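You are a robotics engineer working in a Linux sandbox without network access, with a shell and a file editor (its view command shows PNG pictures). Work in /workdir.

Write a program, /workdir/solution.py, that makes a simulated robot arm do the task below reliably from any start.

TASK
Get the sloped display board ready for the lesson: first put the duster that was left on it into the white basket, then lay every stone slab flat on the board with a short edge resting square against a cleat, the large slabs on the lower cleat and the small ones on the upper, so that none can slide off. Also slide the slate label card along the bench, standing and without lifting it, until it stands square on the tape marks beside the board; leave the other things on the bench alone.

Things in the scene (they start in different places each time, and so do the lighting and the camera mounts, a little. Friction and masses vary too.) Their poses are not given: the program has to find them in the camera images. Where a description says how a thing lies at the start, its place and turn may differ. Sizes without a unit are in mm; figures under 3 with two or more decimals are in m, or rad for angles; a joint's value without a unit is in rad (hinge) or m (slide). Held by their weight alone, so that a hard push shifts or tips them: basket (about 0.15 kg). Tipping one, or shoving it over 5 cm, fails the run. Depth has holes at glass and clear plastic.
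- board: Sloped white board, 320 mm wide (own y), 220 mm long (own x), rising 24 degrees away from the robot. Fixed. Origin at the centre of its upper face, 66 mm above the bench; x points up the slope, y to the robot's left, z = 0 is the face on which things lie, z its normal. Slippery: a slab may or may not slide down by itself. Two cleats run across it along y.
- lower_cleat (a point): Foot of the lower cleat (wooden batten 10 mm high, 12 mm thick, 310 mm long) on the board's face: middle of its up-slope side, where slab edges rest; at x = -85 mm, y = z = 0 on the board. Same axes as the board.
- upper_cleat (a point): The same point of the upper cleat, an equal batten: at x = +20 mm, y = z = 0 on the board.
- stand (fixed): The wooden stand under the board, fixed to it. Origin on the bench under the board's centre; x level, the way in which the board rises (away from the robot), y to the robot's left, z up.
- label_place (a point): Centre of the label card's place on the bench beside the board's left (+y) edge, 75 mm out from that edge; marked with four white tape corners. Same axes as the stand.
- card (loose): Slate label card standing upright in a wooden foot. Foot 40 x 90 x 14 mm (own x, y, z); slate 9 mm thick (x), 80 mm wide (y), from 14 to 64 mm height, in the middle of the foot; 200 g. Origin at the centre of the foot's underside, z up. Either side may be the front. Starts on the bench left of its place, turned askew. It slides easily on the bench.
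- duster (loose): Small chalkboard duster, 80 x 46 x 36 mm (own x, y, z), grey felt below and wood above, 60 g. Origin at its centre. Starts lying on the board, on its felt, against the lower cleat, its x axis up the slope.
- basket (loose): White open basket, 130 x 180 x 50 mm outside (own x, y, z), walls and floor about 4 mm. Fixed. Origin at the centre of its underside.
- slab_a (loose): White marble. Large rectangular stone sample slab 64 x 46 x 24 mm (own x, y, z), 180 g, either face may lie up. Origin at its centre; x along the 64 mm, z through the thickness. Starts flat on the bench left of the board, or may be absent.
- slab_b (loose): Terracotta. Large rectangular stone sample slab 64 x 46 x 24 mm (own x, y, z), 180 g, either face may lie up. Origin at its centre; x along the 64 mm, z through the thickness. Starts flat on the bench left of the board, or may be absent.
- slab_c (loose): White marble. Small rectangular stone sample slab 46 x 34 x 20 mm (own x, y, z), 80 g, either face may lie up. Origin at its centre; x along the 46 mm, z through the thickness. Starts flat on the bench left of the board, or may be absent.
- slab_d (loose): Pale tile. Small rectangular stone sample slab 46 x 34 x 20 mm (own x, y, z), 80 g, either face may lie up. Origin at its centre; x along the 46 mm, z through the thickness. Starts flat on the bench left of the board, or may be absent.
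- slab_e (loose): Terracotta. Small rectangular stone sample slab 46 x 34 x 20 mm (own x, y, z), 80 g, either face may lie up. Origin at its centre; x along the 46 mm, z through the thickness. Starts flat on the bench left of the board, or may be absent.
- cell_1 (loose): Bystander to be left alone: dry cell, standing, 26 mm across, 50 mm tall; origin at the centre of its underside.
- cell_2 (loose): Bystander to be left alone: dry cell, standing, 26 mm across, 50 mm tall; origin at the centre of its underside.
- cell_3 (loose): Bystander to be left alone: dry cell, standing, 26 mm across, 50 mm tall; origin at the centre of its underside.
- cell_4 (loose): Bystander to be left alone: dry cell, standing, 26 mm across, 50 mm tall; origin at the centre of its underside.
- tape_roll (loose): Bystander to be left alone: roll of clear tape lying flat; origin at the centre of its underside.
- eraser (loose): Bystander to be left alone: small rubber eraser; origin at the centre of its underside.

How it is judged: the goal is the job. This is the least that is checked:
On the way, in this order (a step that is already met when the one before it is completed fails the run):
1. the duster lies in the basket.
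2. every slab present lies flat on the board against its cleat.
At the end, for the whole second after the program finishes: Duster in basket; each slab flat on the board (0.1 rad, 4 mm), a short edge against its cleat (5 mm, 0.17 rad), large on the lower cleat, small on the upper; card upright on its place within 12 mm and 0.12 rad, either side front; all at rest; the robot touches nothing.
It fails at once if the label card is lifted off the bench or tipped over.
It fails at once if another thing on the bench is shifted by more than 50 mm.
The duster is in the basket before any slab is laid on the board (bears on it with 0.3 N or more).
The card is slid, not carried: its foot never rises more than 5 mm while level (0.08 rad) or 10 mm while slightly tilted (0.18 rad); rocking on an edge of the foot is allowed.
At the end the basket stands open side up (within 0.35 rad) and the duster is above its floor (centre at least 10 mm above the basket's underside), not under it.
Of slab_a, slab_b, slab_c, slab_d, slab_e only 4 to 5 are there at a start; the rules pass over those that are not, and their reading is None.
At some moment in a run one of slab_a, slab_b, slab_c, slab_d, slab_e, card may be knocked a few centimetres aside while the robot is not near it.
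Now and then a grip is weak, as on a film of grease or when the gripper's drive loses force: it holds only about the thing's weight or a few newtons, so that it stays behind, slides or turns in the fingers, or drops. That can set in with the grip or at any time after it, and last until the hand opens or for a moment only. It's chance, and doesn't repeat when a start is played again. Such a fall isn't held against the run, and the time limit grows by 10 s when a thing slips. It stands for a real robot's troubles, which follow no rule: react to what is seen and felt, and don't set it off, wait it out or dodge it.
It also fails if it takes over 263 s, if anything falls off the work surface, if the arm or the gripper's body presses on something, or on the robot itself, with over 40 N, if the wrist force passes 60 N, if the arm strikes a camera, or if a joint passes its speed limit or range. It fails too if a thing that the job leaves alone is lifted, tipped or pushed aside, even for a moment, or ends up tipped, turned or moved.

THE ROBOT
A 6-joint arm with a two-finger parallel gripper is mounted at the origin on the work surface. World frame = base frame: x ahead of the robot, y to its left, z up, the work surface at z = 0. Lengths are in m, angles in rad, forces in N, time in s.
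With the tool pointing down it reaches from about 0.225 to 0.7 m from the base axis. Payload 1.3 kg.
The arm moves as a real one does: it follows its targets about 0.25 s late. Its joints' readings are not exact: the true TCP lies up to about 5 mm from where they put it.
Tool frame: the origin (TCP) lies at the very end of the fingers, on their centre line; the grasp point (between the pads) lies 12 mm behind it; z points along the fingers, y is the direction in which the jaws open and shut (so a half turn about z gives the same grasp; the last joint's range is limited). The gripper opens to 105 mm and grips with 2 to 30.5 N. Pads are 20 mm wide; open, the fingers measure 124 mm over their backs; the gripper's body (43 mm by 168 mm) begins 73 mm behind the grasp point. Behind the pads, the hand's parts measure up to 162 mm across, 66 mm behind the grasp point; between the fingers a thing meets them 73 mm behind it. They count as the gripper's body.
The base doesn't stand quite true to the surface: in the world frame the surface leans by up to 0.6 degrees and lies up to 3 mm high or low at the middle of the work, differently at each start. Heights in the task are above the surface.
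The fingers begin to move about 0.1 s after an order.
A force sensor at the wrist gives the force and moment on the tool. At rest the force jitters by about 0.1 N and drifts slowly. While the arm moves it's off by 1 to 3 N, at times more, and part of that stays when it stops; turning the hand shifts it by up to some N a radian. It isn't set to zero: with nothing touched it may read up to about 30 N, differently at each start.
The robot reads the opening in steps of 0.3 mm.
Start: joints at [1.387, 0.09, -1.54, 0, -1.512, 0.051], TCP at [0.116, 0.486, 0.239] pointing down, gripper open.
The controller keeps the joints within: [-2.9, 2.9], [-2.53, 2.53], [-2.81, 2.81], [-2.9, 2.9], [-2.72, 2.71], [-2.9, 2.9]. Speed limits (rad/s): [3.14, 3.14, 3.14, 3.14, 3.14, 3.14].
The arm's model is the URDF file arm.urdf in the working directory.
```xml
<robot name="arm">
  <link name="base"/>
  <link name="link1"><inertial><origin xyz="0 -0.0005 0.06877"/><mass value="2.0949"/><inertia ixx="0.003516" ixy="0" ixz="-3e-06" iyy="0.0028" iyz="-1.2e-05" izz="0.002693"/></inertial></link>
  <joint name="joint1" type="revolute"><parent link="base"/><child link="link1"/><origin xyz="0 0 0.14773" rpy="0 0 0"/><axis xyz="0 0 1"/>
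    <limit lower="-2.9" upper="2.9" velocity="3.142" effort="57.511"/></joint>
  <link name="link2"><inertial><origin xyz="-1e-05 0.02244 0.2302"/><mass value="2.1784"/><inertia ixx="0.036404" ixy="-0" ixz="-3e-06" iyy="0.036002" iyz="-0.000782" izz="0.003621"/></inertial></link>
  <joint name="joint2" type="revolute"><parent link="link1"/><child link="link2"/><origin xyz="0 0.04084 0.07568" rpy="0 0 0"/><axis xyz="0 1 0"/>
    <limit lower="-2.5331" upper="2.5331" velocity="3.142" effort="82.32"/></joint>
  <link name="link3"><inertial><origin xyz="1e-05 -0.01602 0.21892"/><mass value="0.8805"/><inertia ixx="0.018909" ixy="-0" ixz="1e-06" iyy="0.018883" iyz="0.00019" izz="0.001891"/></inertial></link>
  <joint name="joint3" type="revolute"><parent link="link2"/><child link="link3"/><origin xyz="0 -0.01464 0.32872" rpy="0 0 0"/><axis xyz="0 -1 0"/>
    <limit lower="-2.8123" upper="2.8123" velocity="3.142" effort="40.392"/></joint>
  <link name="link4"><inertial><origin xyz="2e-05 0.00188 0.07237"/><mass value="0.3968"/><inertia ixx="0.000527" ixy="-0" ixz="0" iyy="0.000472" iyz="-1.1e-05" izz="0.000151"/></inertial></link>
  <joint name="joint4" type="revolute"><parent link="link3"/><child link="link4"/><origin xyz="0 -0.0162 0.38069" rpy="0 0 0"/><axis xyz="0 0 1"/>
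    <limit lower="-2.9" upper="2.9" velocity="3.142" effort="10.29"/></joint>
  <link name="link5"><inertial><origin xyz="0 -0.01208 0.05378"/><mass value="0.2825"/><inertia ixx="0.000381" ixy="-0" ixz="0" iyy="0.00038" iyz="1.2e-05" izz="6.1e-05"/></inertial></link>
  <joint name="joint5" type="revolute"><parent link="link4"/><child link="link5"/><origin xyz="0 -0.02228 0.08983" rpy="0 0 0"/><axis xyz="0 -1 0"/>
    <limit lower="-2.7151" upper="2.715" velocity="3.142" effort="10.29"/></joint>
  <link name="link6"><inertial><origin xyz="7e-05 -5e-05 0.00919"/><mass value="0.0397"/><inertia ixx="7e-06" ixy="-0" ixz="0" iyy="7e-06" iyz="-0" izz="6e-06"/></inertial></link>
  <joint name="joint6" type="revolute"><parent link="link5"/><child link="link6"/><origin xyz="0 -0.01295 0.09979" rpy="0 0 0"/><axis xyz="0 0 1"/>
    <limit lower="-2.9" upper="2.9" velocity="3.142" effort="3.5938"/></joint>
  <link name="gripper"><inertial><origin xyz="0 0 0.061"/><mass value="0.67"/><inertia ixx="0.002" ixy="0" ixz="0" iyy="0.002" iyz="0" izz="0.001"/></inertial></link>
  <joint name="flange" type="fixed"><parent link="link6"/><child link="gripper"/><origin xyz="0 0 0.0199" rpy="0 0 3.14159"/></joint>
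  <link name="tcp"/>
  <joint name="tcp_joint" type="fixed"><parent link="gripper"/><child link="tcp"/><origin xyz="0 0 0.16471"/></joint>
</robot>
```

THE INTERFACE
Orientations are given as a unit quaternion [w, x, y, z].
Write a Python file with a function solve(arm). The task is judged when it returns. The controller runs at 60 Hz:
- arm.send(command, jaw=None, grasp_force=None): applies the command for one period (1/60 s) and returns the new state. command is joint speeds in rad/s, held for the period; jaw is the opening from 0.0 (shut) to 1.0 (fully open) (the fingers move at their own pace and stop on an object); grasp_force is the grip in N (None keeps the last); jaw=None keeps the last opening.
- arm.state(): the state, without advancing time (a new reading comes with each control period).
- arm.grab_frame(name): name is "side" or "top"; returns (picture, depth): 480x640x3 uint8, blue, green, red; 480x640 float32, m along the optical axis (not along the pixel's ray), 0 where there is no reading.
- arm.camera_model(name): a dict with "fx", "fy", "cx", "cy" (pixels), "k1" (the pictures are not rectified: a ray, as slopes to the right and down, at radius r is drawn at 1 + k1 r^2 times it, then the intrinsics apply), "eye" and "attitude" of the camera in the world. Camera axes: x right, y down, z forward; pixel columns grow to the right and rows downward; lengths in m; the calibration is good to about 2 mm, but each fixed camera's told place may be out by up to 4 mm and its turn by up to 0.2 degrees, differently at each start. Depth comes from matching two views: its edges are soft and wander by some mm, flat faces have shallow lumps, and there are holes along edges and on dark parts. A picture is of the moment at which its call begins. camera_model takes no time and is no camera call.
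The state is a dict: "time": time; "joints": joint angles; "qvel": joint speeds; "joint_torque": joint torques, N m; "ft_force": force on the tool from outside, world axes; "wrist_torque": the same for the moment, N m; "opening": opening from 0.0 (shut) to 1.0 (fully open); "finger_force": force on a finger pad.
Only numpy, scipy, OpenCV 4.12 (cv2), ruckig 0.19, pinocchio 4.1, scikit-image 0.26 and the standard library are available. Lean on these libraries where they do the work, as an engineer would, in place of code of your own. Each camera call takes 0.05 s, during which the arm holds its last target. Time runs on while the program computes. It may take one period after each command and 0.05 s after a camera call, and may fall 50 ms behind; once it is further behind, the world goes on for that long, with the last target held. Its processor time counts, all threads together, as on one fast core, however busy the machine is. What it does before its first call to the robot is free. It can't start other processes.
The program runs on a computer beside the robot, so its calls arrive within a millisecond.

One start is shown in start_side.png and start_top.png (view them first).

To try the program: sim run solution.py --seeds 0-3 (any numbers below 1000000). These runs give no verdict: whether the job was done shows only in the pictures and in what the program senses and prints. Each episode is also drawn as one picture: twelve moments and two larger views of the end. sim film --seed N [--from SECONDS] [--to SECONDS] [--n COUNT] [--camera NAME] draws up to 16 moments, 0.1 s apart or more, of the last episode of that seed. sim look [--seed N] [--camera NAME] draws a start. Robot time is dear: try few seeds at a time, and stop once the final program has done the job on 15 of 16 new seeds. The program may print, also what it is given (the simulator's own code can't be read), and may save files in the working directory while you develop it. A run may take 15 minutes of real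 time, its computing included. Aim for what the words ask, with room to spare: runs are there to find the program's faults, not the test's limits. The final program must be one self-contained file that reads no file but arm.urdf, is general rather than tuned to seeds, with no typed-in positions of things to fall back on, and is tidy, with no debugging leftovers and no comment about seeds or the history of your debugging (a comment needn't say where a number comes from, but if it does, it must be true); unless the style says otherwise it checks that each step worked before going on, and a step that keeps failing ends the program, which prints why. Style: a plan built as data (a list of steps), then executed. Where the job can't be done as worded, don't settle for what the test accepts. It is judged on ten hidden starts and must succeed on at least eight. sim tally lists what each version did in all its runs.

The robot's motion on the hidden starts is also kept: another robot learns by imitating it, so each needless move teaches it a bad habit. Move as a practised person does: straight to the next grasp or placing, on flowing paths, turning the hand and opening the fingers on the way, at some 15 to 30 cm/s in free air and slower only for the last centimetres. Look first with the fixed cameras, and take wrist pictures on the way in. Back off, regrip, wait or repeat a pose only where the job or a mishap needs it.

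View /workdir/start_side.png

View /workdir/start_top.png

```bash
cd /workdir; ls -la; sim --help; sim run --help; sim look --help; sim film --help; cat arm.urdf | head -50; nproc; python3 -c "import matplotlib"
```

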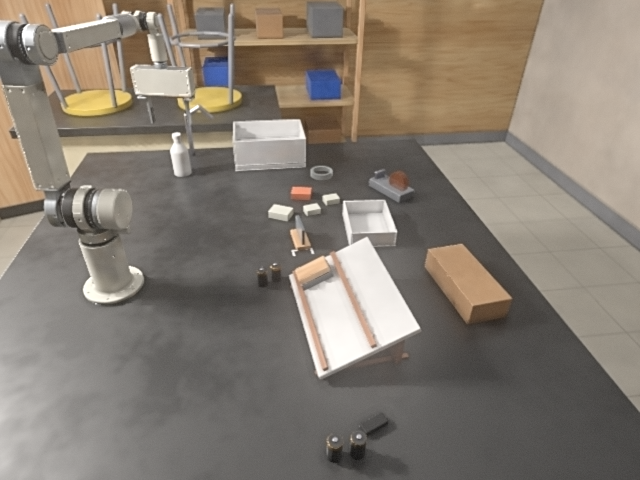

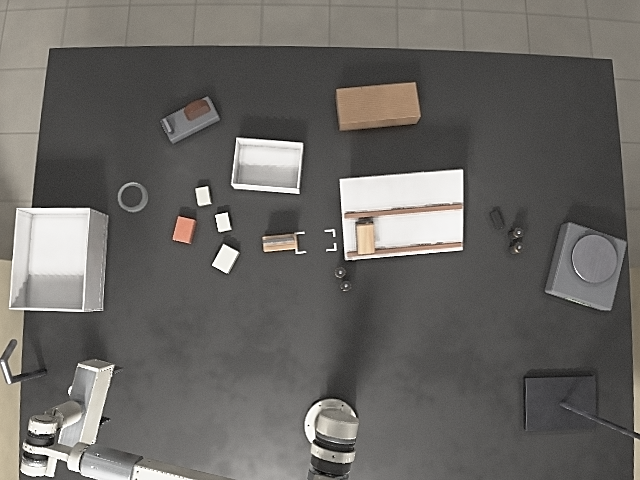

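```text
total 804
drwxr-xr-x  3 agent agent   4096 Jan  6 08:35 .
drwxr-xr-x 23 root  root    4096 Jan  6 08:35 ..
-rw-r--r--  1 agent agent   3019 Jan  1  1970 arm.urdf
drwxr-xr-x  2 agent agent   4096 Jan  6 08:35 pics
-rw-r--r--  1 agent agent 382259 Jan  1  1970 start_side.png
-rw-r--r--  1 agent agent 418252 Jan  1  1970 start_top.png
usage: sim [-h] {run,look,film,tally} ...

positional arguments:
  {run,look,film,tally}

options:
  -h, --help            show this help message and exit
usage: sim run [-h] [--seeds SEEDS] [--film] program

positional arguments:
  program

options:
  -h, --help     show this help message and exit
  --seeds SEEDS
  --film
usage: sim look [-h] [--seed SEED] [--camera CAMERA]

options:
  -h, --help       show this help message and exit
  --seed SEED
  --camera CAMERA
usage: sim film [-h] [--seed SEED] [--from START] [--to STOP] [--n N]
                [--camera CAMERA]

options:
  -h, --help       show this help message and exit
  --seed SEED
  --from START
  --to STOP
  --n N
  --camera CAMERA
<robot name="arm">
  <link name="base"/>
  <link name="link1"><inertial><origin xyz="0 -0.0005 0.06877"/><mass value="2.0949"/><inertia ixx="0.003516" ixy="0" ixz="-3e-06" iyy="0.0028" iyz="-1.2e-05" izz="0.002693"/></inertial></link>
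  <joint name="joint1" type="revolute"><parent link="base"/><child link="link1"/><origin xyz="0 0 0.14773" rpy="0 0 0"/><axis xyz="0 0 1"/>
    <limit lower="-2.9" upper="2.9" velocity="3.142" effort="57.511"/></joint>
  <link name="link2"><inertial><origin xyz="-1e-05 0.02244 0.2302"/><mass value="2.1784"/><inertia ixx="0.036404" ixy="-0" ixz="-3e-06" iyy="0.036002" iyz="-0.000782" izz="0.003621"/></inertial></link>
  <joint name="joint2" type="revolute"><parent link="link1"/><child link="link2"/><origin xyz="0 0.04084 0.07568" rpy="0 0 0"/><axis xyz="0 1 0"/>
    <limit lower="-2.5331" upper="2.5331" velocity="3.142" effort="82.32"/></joint>
  <link name="link3"><inertial><origin xyz="1e-05 -0.01602 0.21892"/><mass value="0.8805"/><inertia ixx="0.018909" ixy="-0" ixz="1e-06" iyy="0.018883" iyz="0.00019" izz="0.001891"/></inertial></link>
  <joint name="joint3" type="revolute"><parent link="link2"/><child link="link3"/><origin xyz="0 -0.01464 0.32872" rpy="0 0 0"/><axis xyz="0 -1 0"/>
    <limit lower="-2.8123" upper="2.8123" velocity="3.142" effort="40.392"/></joint>
  <link name="link4"><inertial><origin xyz="2e-05 0.00188 0.07237"/><mass value="0.3968"/><inertia ixx="0.000527" ixy="-0" ixz="0" iyy="0.000472" iyz="-1.1e-05" izz="0.000151"/></inertial></link>
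  <joint name="joint4" type="revolute"><parent link="link3"/><child link="link4"/><origin xyz="0 -0.0162 0.38069" rpy="0 0 0"/><axis xyz="0 0 1"/>
    <limit lower="-2.9" upper="2.9" velocity="3.142" effort="10.29"/></joint>
  <link name="link5"><inertial><origin xyz="0 -0.01208 0.05378"/><mass value="0.2825"/><inertia ixx="0.000381" ixy="-0" ixz="0" iyy="0.00038" iyz="1.2e-05" izz="6.1e-05"/></inertial></link>
  <joint name="joint5" type="revolute"><parent link="link4"/><child link="link5"/><origin xyz="0 -0.02228 0.08983" rpy="0 0 0"/><axis xyz="0 -1 0"/>
    <limit lower="-2.7151" upper="2.715" velocity="3.142" effort="10.29"/></joint>
  <link name="link6"><inertial><origin xyz="7e-05 -5e-05 0.00919"/><mass value="0.0397"/><inertia ixx="7e-06" ixy="-0" ixz="0" iyy="7e-06" iyz="-0" izz="6e-06"/></inertial></link>
  <joint name="joint6" type="revolute"><parent link="link5"/><child link="link6"/><origin xyz="0 -0.01295 0.09979" rpy="0 0 0"/><axis xyz="0 0 1"/>
    <limit lower="-2.9" upper="2.9" velocity="3.142" effort="3.5938"/></joint>
  <link name="gripper"><inertial><origin xyz="0 0 0.061"/><mass value="0.67"/><inertia ixx="0.002" ixy="0" ixz="0" iyy="0.002" iyz="0" izz="0.001"/></inertial></link>
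  <joint name="flange" type="fixed"><parent link="link6"/><child link="gripper"/><origin xyz="0 0 0.0199" rpy="0 0 3.14159"/></joint>
  <link name="tcp"/>
  <joint name="tcp_joint" type="fixed"><parent link="gripper"/><child link="tcp"/><origin xyz="0 0 0.16471"/></joint>
</robot>4
Traceback (most recent call last):
  File "<string>", line 1, in <module>
    import matplotlib
ModuleNotFoundError: No module named 'matplotlib'
```

```bash
cd /workdir; mkdir -p data; cat > cap.py <<'E'
import pickle,time,numpy as np,os
def solve(arm):
    d={}
    for n in("top","side"):
        d[n]=[arm.grab_frame(n) for _ in range(3)]
        d[n+"_m"]=arm.camera_model(n)
    d["s"]=arm.state()
    print(d["top_m"],d["side_m"],d["s"])
    pickle.dump(d,open("data/cap_%d.pkl"%time.time_ns(),"wb"))
E
time sim run cap.py --seeds 0-7; ls data pics; sim tally
```

```text
seed 0: ran (1.6 s)
  peaks (forces smoothed over 0.04 s; joint_speed as a share of its limit): {'wrist_N': 0.02, 'joint_speed': 0.0}
  printed:
    {'fx': 498.10448001070876, 'fy': 498.10448001070876, 'cx': 331.8231595097075, 'cy': 234.43261414239683, 'k1': -0.10271831493483365, 'eye': array([ 3.43537197e-01, -3.81076338e-04,  1.31283544e+00]), 'attitude': array([ 0.04509371, -0.70356995,  0.70790782, -0.04268962])} {'fx': 444.1683481697111, 'fy': 444.1683481697111, 'cx': 316.1347077481311, 'cy': 240.40966525510424, 'k1': 0.021208958197527075, 'eye': array([ 0.36158243, -0.92727281,  0.715511  ]), 'attitude': array([-0.4665965 ,  0.8815371 , -0.06170788,  0.03704312])} {'time': 0.3, 'joints': array([ 1.38650800e+00,  9.09530369e-02, -1.54187829e+00,  1.18140435e-04,
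           -1.51150141e+00,  5.05002423e-02]), 'qvel': array([-9.37469320e-05,  2.13075680e-03, -8.14257602e-04, -7.06475149e-04,
           -6.37506847e-04,  3.77375240e-04]), 'joint_torque': array([-1.32424438e-02, -9.30406773e+00,  8.29514372e+00, -2.46060917e-01,
            5.54023631e-02, -9.25555143e-03]), 'ft_force': array([  8.15584716,  16.2497844 , -27.25024729]), 'wrist_torque': array([ 0.43566308, -0.50686374, -0.17978025]), 'finger_force': 0.0, 'opening': 1.0002855511136495}
seed 1: ran (1.6 s)
  peaks (forces smoothed over 0.04 s; joint_speed as a share of its limit): {'wrist_N': 0.02, 'joint_speed': 0.0}
  printed:
    {'fx': 498.10448001070876, 'fy': 498.10448001070876, 'cx': 331.8231595097075, 'cy': 234.43261414239683, 'k1': -0.10271831493483365, 'eye': array([0.33844062, 0.01715662, 1.33468406]), 'attitude': array([ 0.0433161 , -0.6985003 ,  0.71295303, -0.04380671])} {'fx': 444.1683481697111, 'fy': 444.1683481697111, 'cx': 316.1347077481311, 'cy': 240.40966525510424, 'k1': 0.021208958197527075, 'eye': array([ 0.36669195, -0.90799764,  0.73473376]), 'attitude': array([-0.45846149,  0.88485613, -0.07918482,  0.02392605])} {'time': 0.3, 'joints': array([ 1.38650469e+00,  9.09528218e-02, -1.54187983e+00,  1.16895552e-04,
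           -1.51150315e+00,  5.05076511e-02]), 'qvel': array([-0.00238385,  0.00133717,  0.00123043, -0.00037345,  0.00133648,
           -0.00024151]), 'joint_torque': array([-4.13113467e-02, -9.19866496e+00,  8.25690233e+00, -3.92194531e-01,
            1.20996762e-03, -5.55605649e-02]), 'ft_force': array([  2.36398639, -15.34698791,  -6.99321941]), 'wrist_torque': array([-0.18226916,  0.04726286, -0.16621566]), 'finger_force': 0.0, 'opening': 1.0002855511136495}
seed 2: ran (1.6 s)
  peaks (forces smoothed over 0.04 s; joint_speed as a share of its limit): {'wrist_N': 0.02, 'joint_speed': 0.0}
  printed:
    {'fx': 498.10448001070876, 'fy': 498.10448001070876, 'cx': 331.8231595097075, 'cy': 234.43261414239683, 'k1': -0.10271831493483365, 'eye': array([0.33454922, 0.02457469, 1.33737076]), 'attitude': array([-0.03934872,  0.71038204, -0.70081477,  0.05164971])} {'fx': 444.1683481697111, 'fy': 444.1683481697111, 'cx': 316.1347077481311, 'cy': 240.40966525510424, 'k1': 0.021208958197527075, 'eye': array([ 0.35579382, -0.91177004,  0.74789798]), 'attitude': array([-0.4501956 ,  0.88922695, -0.0700131 ,  0.04120095])} {'time': 0.3, 'joints': array([ 1.38648537e+00,  9.09496598e-02, -1.54187824e+00,  1.15535039e-04,
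           -1.51149814e+00,  5.05003056e-02]), 'qvel': array([ 1.23002077e-03,  3.25610806e-04,  1.53829734e-05, -7.29733024e-04,
           -5.41152780e-04, -7.42063632e-05]), 'joint_torque': array([-0.026465  , -9.28806122,  8.20995864, -0.31257096, -0.02491181,
           -0.01896324]), 'ft_force': array([ -0.51035726,  -6.15755707, -23.26497254]), 'wrist_torque': array([ 0.15772007,  0.33027837, -0.09755871]), 'finger_force': 0.0, 'opening': 1.0002855511136495}
seed 3: ran (1.6 s)
  peaks (forces smoothed over 0.04 s; joint_speed as a share of its limit): {'wrist_N': 0.02, 'joint_speed': 0.0}
  printed:
    {'fx': 498.10448001070876, 'fy': 498.10448001070876, 'cx': 331.8231595097075, 'cy': 234.43261414239683, 'k1': -0.10271831493483365, 'eye': array([0.33796204, 0.01388874, 1.3334408 ]), 'attitude': array([-0.04326987,  0.7139992 , -0.6979312 ,  0.03499858])} {'fx': 444.1683481697111, 'fy': 444.1683481697111, 'cx': 316.1347077481311, 'cy': 240.40966525510424, 'k1': 0.021208958197527075, 'eye': array([ 0.33395939, -0.9033946 ,  0.71127455]), 'attitude': array([-0.46320493,  0.88286316, -0.06390313,  0.04370613])} {'time': 0.3, 'joints': array([ 1.38649427e+00,  9.09429941e-02, -1.54187979e+00,  1.15030442e-04,
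           -1.51149852e+00,  5.04941882e-02]), 'qvel': array([-0.00138273,  0.00153426, -0.00084264,  0.00039337,  0.00413268,
           -0.00140002]), 'joint_torque': array([  0.1198235 , -12.61850969,   8.32951357,  -0.33265221,
             0.01350868,   0.04693245]), 'ft_force': array([ 7.52910383, -0.10417827,  0.35013748]), 'wrist_torque': array([ 0.00338165, -0.09775545, -0.05899109]), 'finger_force': 0.0, 'opening': 1.0002855511136495}
seed 4: ran (1.6 s)
  peaks (forces smoothed over 0.04 s; joint_speed as a share of its limit): {'wrist_N': 0.02, 'joint_speed': 0.0}
  printed:
    {'fx': 498.10448001070876, 'fy': 498.10448001070876, 'cx': 331.8231595097075, 'cy': 234.43261414239683, 'k1': -0.10271831493483365, 'eye': array([0.33738773, 0.00674822, 1.33937854]), 'attitude': array([-0.05100062,  0.71037323, -0.70076819,  0.04114299])} {'fx': 444.1683481697111, 'fy': 444.1683481697111, 'cx': 316.1347077481311, 'cy': 240.40966525510424, 'k1': 0.021208958197527075, 'eye': array([ 0.3804156 , -0.934655  ,  0.75289516]), 'attitude': array([-0.45770242,  0.88760363, -0.04699861,  0.02143421])} {'time': 0.3, 'joints': array([ 1.38650326e+00,  9.09455746e-02, -1.54188187e+00,  1.21406461e-04,
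           -1.51150420e+00,  5.05005314e-02]), 'qvel': array([ 7.81388344e-05, -1.76268754e-03,  6.11199318e-04, -5.97884079e-05,
           -1.55200027e-03,  1.98023471e-03]), 'joint_torque': array([-0.04000177, -9.29932836,  8.270266  , -0.36862976,  0.06813642,
           -0.0594509 ]), 'ft_force': array([-18.56462724,  -1.65982085,  -5.71863114]), 'wrist_torque': array([ 0.02022232,  0.59395299, -0.20938888]), 'finger_force': 0.0, 'opening': 1.0002855511136495}
seed 5: ran (1.6 s)
  peaks (forces smoothed over 0.04 s; joint_speed as a share of its limit): {'wrist_N': 0.02, 'joint_speed': 0.0}
  printed:
    {'fx': 498.10448001070876, 'fy': 498.10448001070876, 'cx': 331.8231595097075, 'cy': 234.43261414239683, 'k1': -0.10271831493483365, 'eye': array([0.33836504, 0.01695266, 1.32276494]), 'attitude': array([ 0.03935196, -0.70077434,  0.71089605, -0.0446492 ])} {'fx': 444.1683481697111, 'fy': 444.1683481697111, 'cx': 316.1347077481311, 'cy': 240.40966525510424, 'k1': 0.021208958197527075, 'eye': array([ 0.34417535, -0.9170429 ,  0.72734911]), 'attitude': array([-0.46892827,  0.87907529, -0.08028994,  0.02977308])} {'time': 0.3, 'joints': array([ 1.38650225e+00,  9.09500638e-02, -1.54188398e+00,  1.23936292e-04,
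           -1.51149426e+00,  5.04999358e-02]), 'qvel': array([ 1.42086021e-05, -8.85200638e-04,  1.60553458e-03,  7.08865370e-04,
            4.80382940e-04, -3.58234631e-04]), 'joint_torque': array([-0.12645998, -9.34445549,  8.23976991, -0.34997016,  0.01663992,
            0.06351232]), 'ft_force': array([  3.93914617, -19.156747  ,  -3.73092688]), 'wrist_torque': array([-1.12155111, -0.37075688,  0.78564716]), 'finger_force': 0.0, 'opening': 1.0002855511136495}
seed 6: ran (1.6 s)
  peaks (forces smoothed over 0.04 s; joint_speed as a share of its limit): {'wrist_N': 0.02, 'joint_speed': 0.0}
  printed:
    {'fx': 498.10448001070876, 'fy': 498.10448001070876, 'cx': 331.8231595097075, 'cy': 234.43261414239683, 'k1': -0.10271831493483365, 'eye': array([ 3.75330259e-01, -4.35183608e-04,  1.32769077e+00]), 'attitude': array([-0.03668782,  0.70956871, -0.702807  ,  0.03505093])} {'fx': 444.1683481697111, 'fy': 444.1683481697111, 'cx': 316.1347077481311, 'cy': 240.40966525510424, 'k1': 0.021208958197527075, 'eye': array([ 0.36768081, -0.9243769 ,  0.73166426]), 'attitude': array([-0.46693416,  0.8823656 , -0.04661632,  0.03507642])} {'time': 0.3, 'joints': array([ 1.38651365e+00,  9.09478728e-02, -1.54188052e+00,  1.20999660e-04,
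           -1.51150024e+00,  5.05026546e-02]), 'qvel': array([ 0.00059143,  0.00058613, -0.0002628 ,  0.00049169,  0.00357001,
            0.00188277]), 'joint_torque': array([-0.05952496, -9.24194622,  8.2834884 , -0.36262099, -0.05003979,
            0.06091787]), 'ft_force': array([-8.89581491, 21.04661198,  2.39308394]), 'wrist_torque': array([0.56347478, 0.19573077, 0.24422255]), 'finger_force': 0.0, 'opening': 1.0002855511136495}
seed 7: ran (1.6 s)
  peaks (forces smoothed over 0.04 s; joint_speed as a share of its limit): {'wrist_N': 0.01, 'joint_speed': 0.0}
  printed:
    {'fx': 498.10448001070876, 'fy': 498.10448001070876, 'cx': 331.8231595097075, 'cy': 234.43261414239683, 'k1': -0.10271831493483365, 'eye': array([ 0.32082209, -0.00205977,  1.31626766]), 'attitude': array([-0.05720938,  0.71462135, -0.69591462,  0.0417881 ])} {'fx': 444.1683481697111, 'fy': 444.1683481697111, 'cx': 316.1347077481311, 'cy': 240.40966525510424, 'k1': 0.021208958197527075, 'eye': array([ 0.34080155, -0.9339888 ,  0.72958284]), 'attitude': array([-0.46316946,  0.8826005 , -0.07570097,  0.02756397])} {'time': 0.3, 'joints': array([ 1.38649661e+00,  9.09530719e-02, -1.53972013e+00,  1.20809730e-04,
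           -1.51149282e+00,  5.05046648e-02]), 'qvel': array([-0.00255805,  0.00090303,  0.00067908,  0.00113956, -0.00061662,
            0.00195799]), 'joint_torque': array([ 1.49351270e-02, -1.26698620e+01,  1.01213821e+01, -2.81913725e-01,
            4.80923252e-03, -2.65616063e-02]), 'ft_force': array([  4.42124408, -15.24928176,   1.77971936]), 'wrist_torque': array([-0.32403649, -0.08878764,  0.04321393]), 'finger_force': 0.0, 'opening': 1.0002855511136495}
8 run
data:
cap_1799224737824814617.pkl
cap_1799224737848780414.pkl
cap_1799224737849050844.pkl
cap_1799224737859112281.pkl
cap_1799224742462614584.pkl
cap_1799224742527438770.pkl
cap_1799224742553106349.pkl
cap_1799224742823859532.pkl

pics:
version 1, cap.py: 8 runs, on seeds 0-7; peak wrist force 0 N, highest fall 0 mm, largest shift of a thing to be left alone 0 mm
The program as it stands hasn't run.

real	0m10.130s
user	0m0.021s
sys	0m0.013s
```

```bash
cd /workdir; cat > lib0.py <<'E'
import pickle,glob,numpy as np,cv2
from scipy.spatial.transform import Rotation as Rot
def load():
    ds=[pickle.load(open(f,'rb')) for f in sorted(glob.glob('data/cap_*.pkl'))]
    return ds
def cloud(m,depth):
    v,u=np.mgrid[:480,:640]
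    xd=(u-m['cx'])/m['fx'];yd=(v-m['cy'])/m['fy']
    x,y=xd.copy(),yd.copy()
    for _ in range(10):
        f=1+m['k1']*(x*x+y*y);x,y=xd/f,yd/f
    R=Rot.from_quat(np.roll(m['attitude'],-1)).as_matrix()
    return np.dstack([x,y,np.ones_like(x)])@R.T*depth[...,None]+m['eye']
E
cat > v.py <<'E'
from lib0 import *
ds=load()
ims=[d['top'][0][0][60:360,60:580] for d in ds]
cv2.imwrite('pics/all.png',np.vstack([np.hstack(ims[i:i+2]) for i in range(0,8,2)]))
ims=[d['side'][0][0][110:410,100:540] for d in ds]
cv2.imwrite('pics/alls.png',np.vstack([np.hstack(ims[i:i+3]+[ims[0]]*(i==6)) for i in range(0,8,3)]))
d=ds[0]
o=[]
im,dp=d['top'][0];P=cloud(d['top_m'],dp)
h=cv2.applyColorMap(np.clip((P[...,2]+.01)/.1*255,0,255).astype('u1'),cv2.COLORMAP_TURBO);h[dp==0]=0
f=lambda a:cv2.resize(a[120:310,130:490],None,fx=4,fy=4,interpolation=cv2.INTER_NEAREST)
cv2.imwrite('pics/z.png',np.vstack([f(im),f(h)]))
a,b=d['top'][0][1],d['top'][1][1];k=(a>0)&(b>0);print(np.std((a-b)[k]),np.median(abs(a-b)[k]), np.std(d['top'][0][0].astype(float)-d['top'][1][0]))
E
python3 v.py
```

View /workdir/pics/all.png

View /workdir/pics/alls.png

View /workdir/pics/z.png

```text
0.0058696433 0.0030385852 3.4886745385947977
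```

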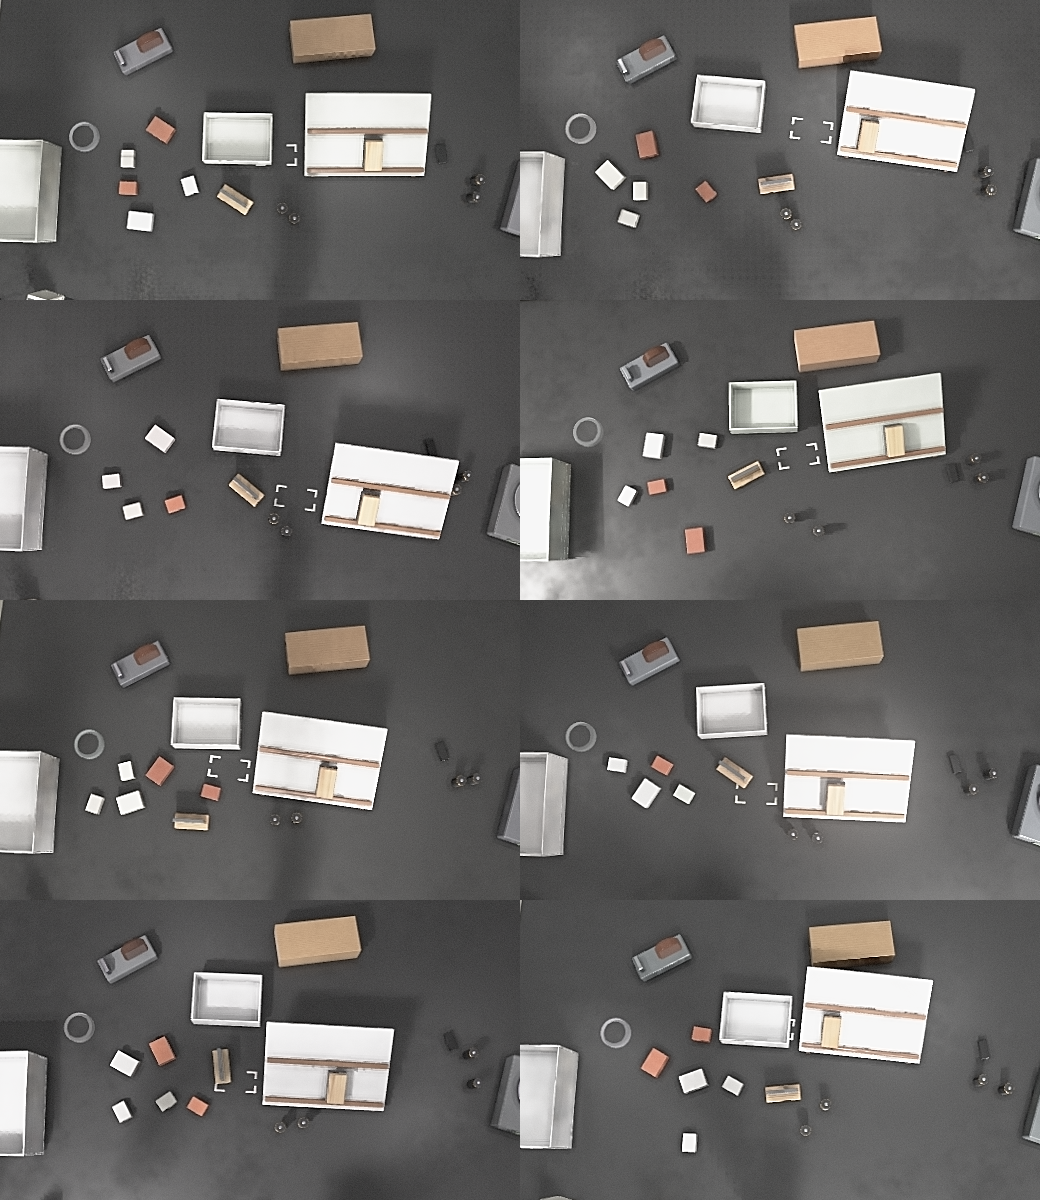

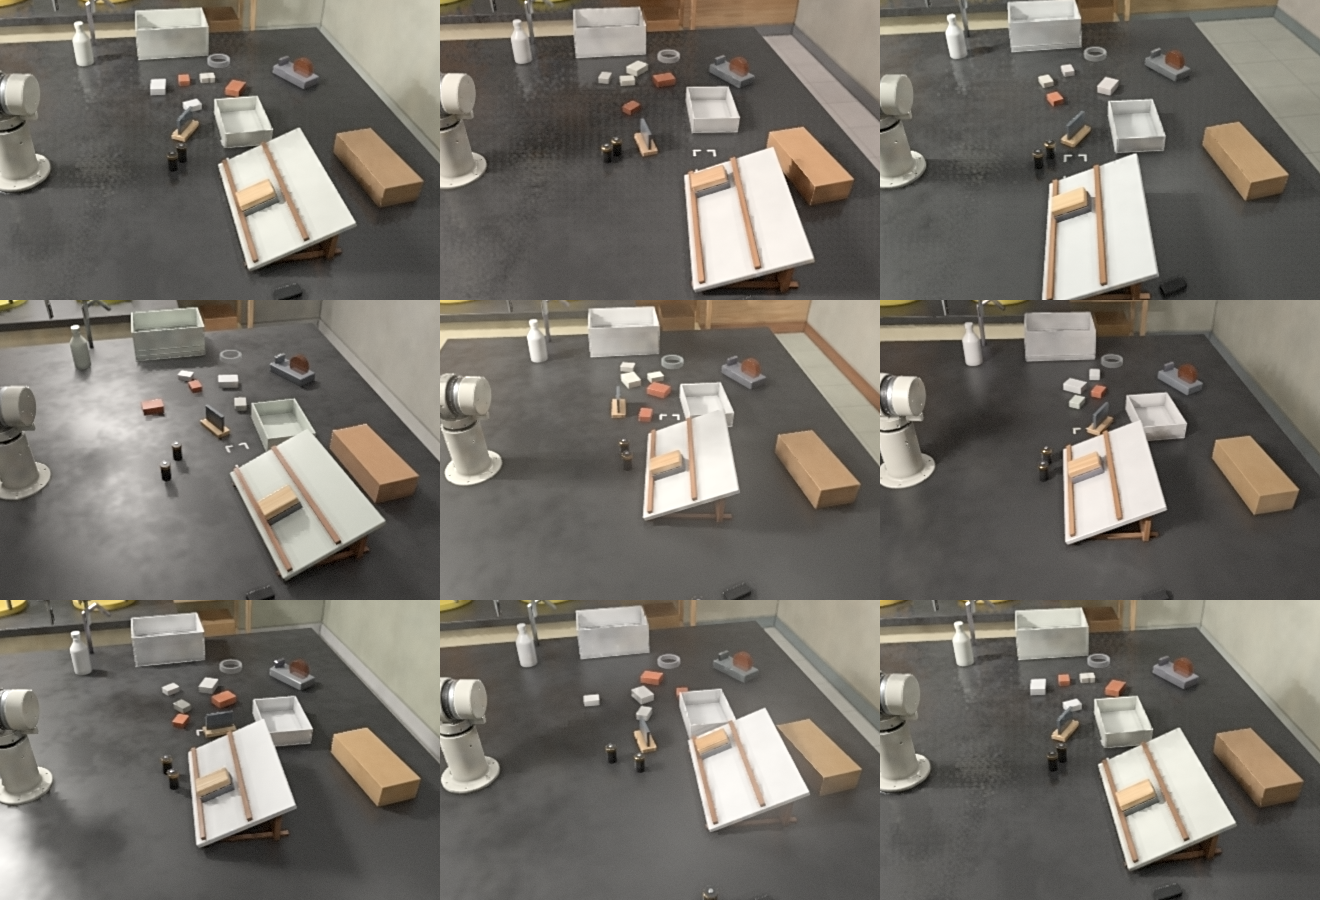

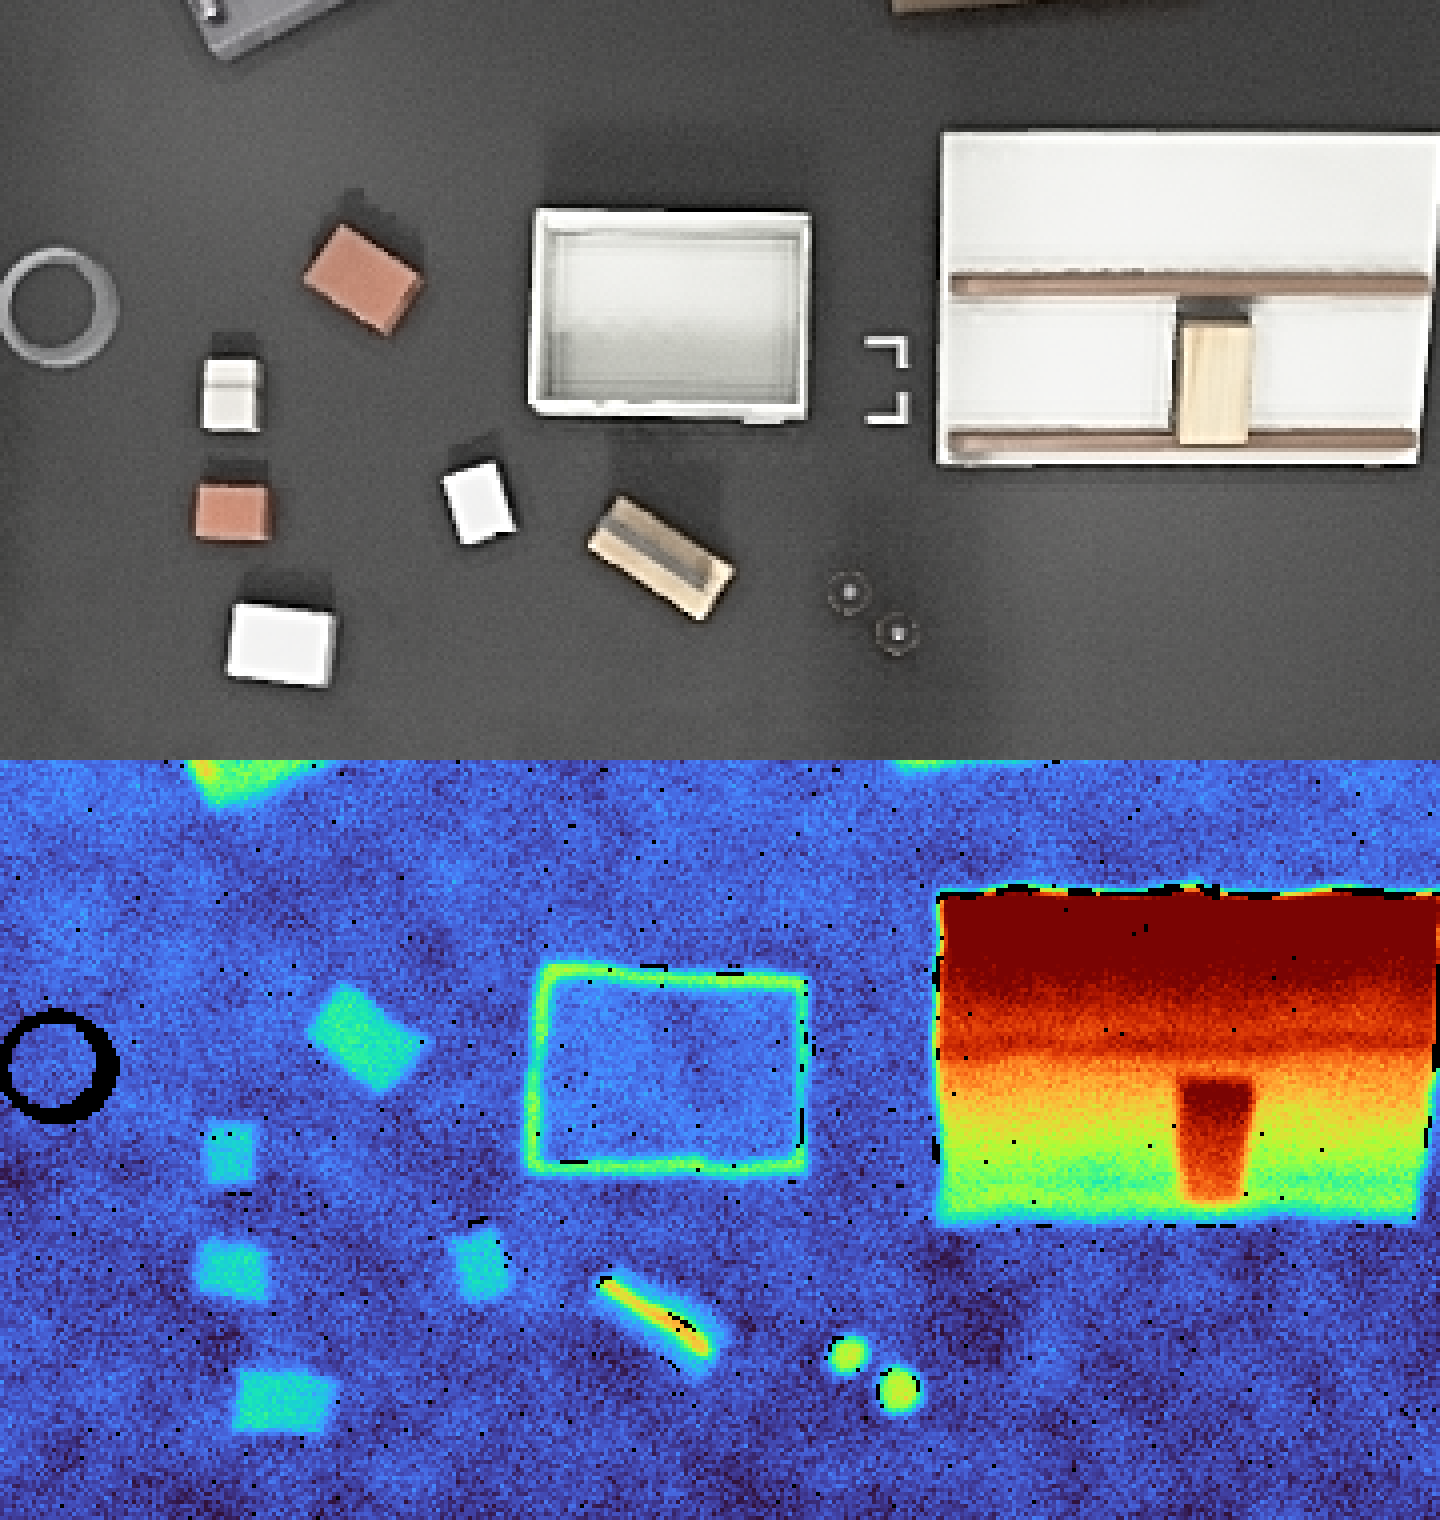

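```bash
cd /workdir; time sim look --seed 8 --camera top; ls pics; for s in $(seq 9 47); do sim look --seed $s --camera top >/dev/null; done; ls pics | head -8
```

```text
picture: /workdir/pics/look_1.png
all.png
alls.png
look_1.png
z.png
all.png
alls.png
look_1.png
look_10.png
look_11.png
look_12.png
look_13.png
look_14.png

real	0m1.855s
user	0m0.036s
sys	0m0.000s
```

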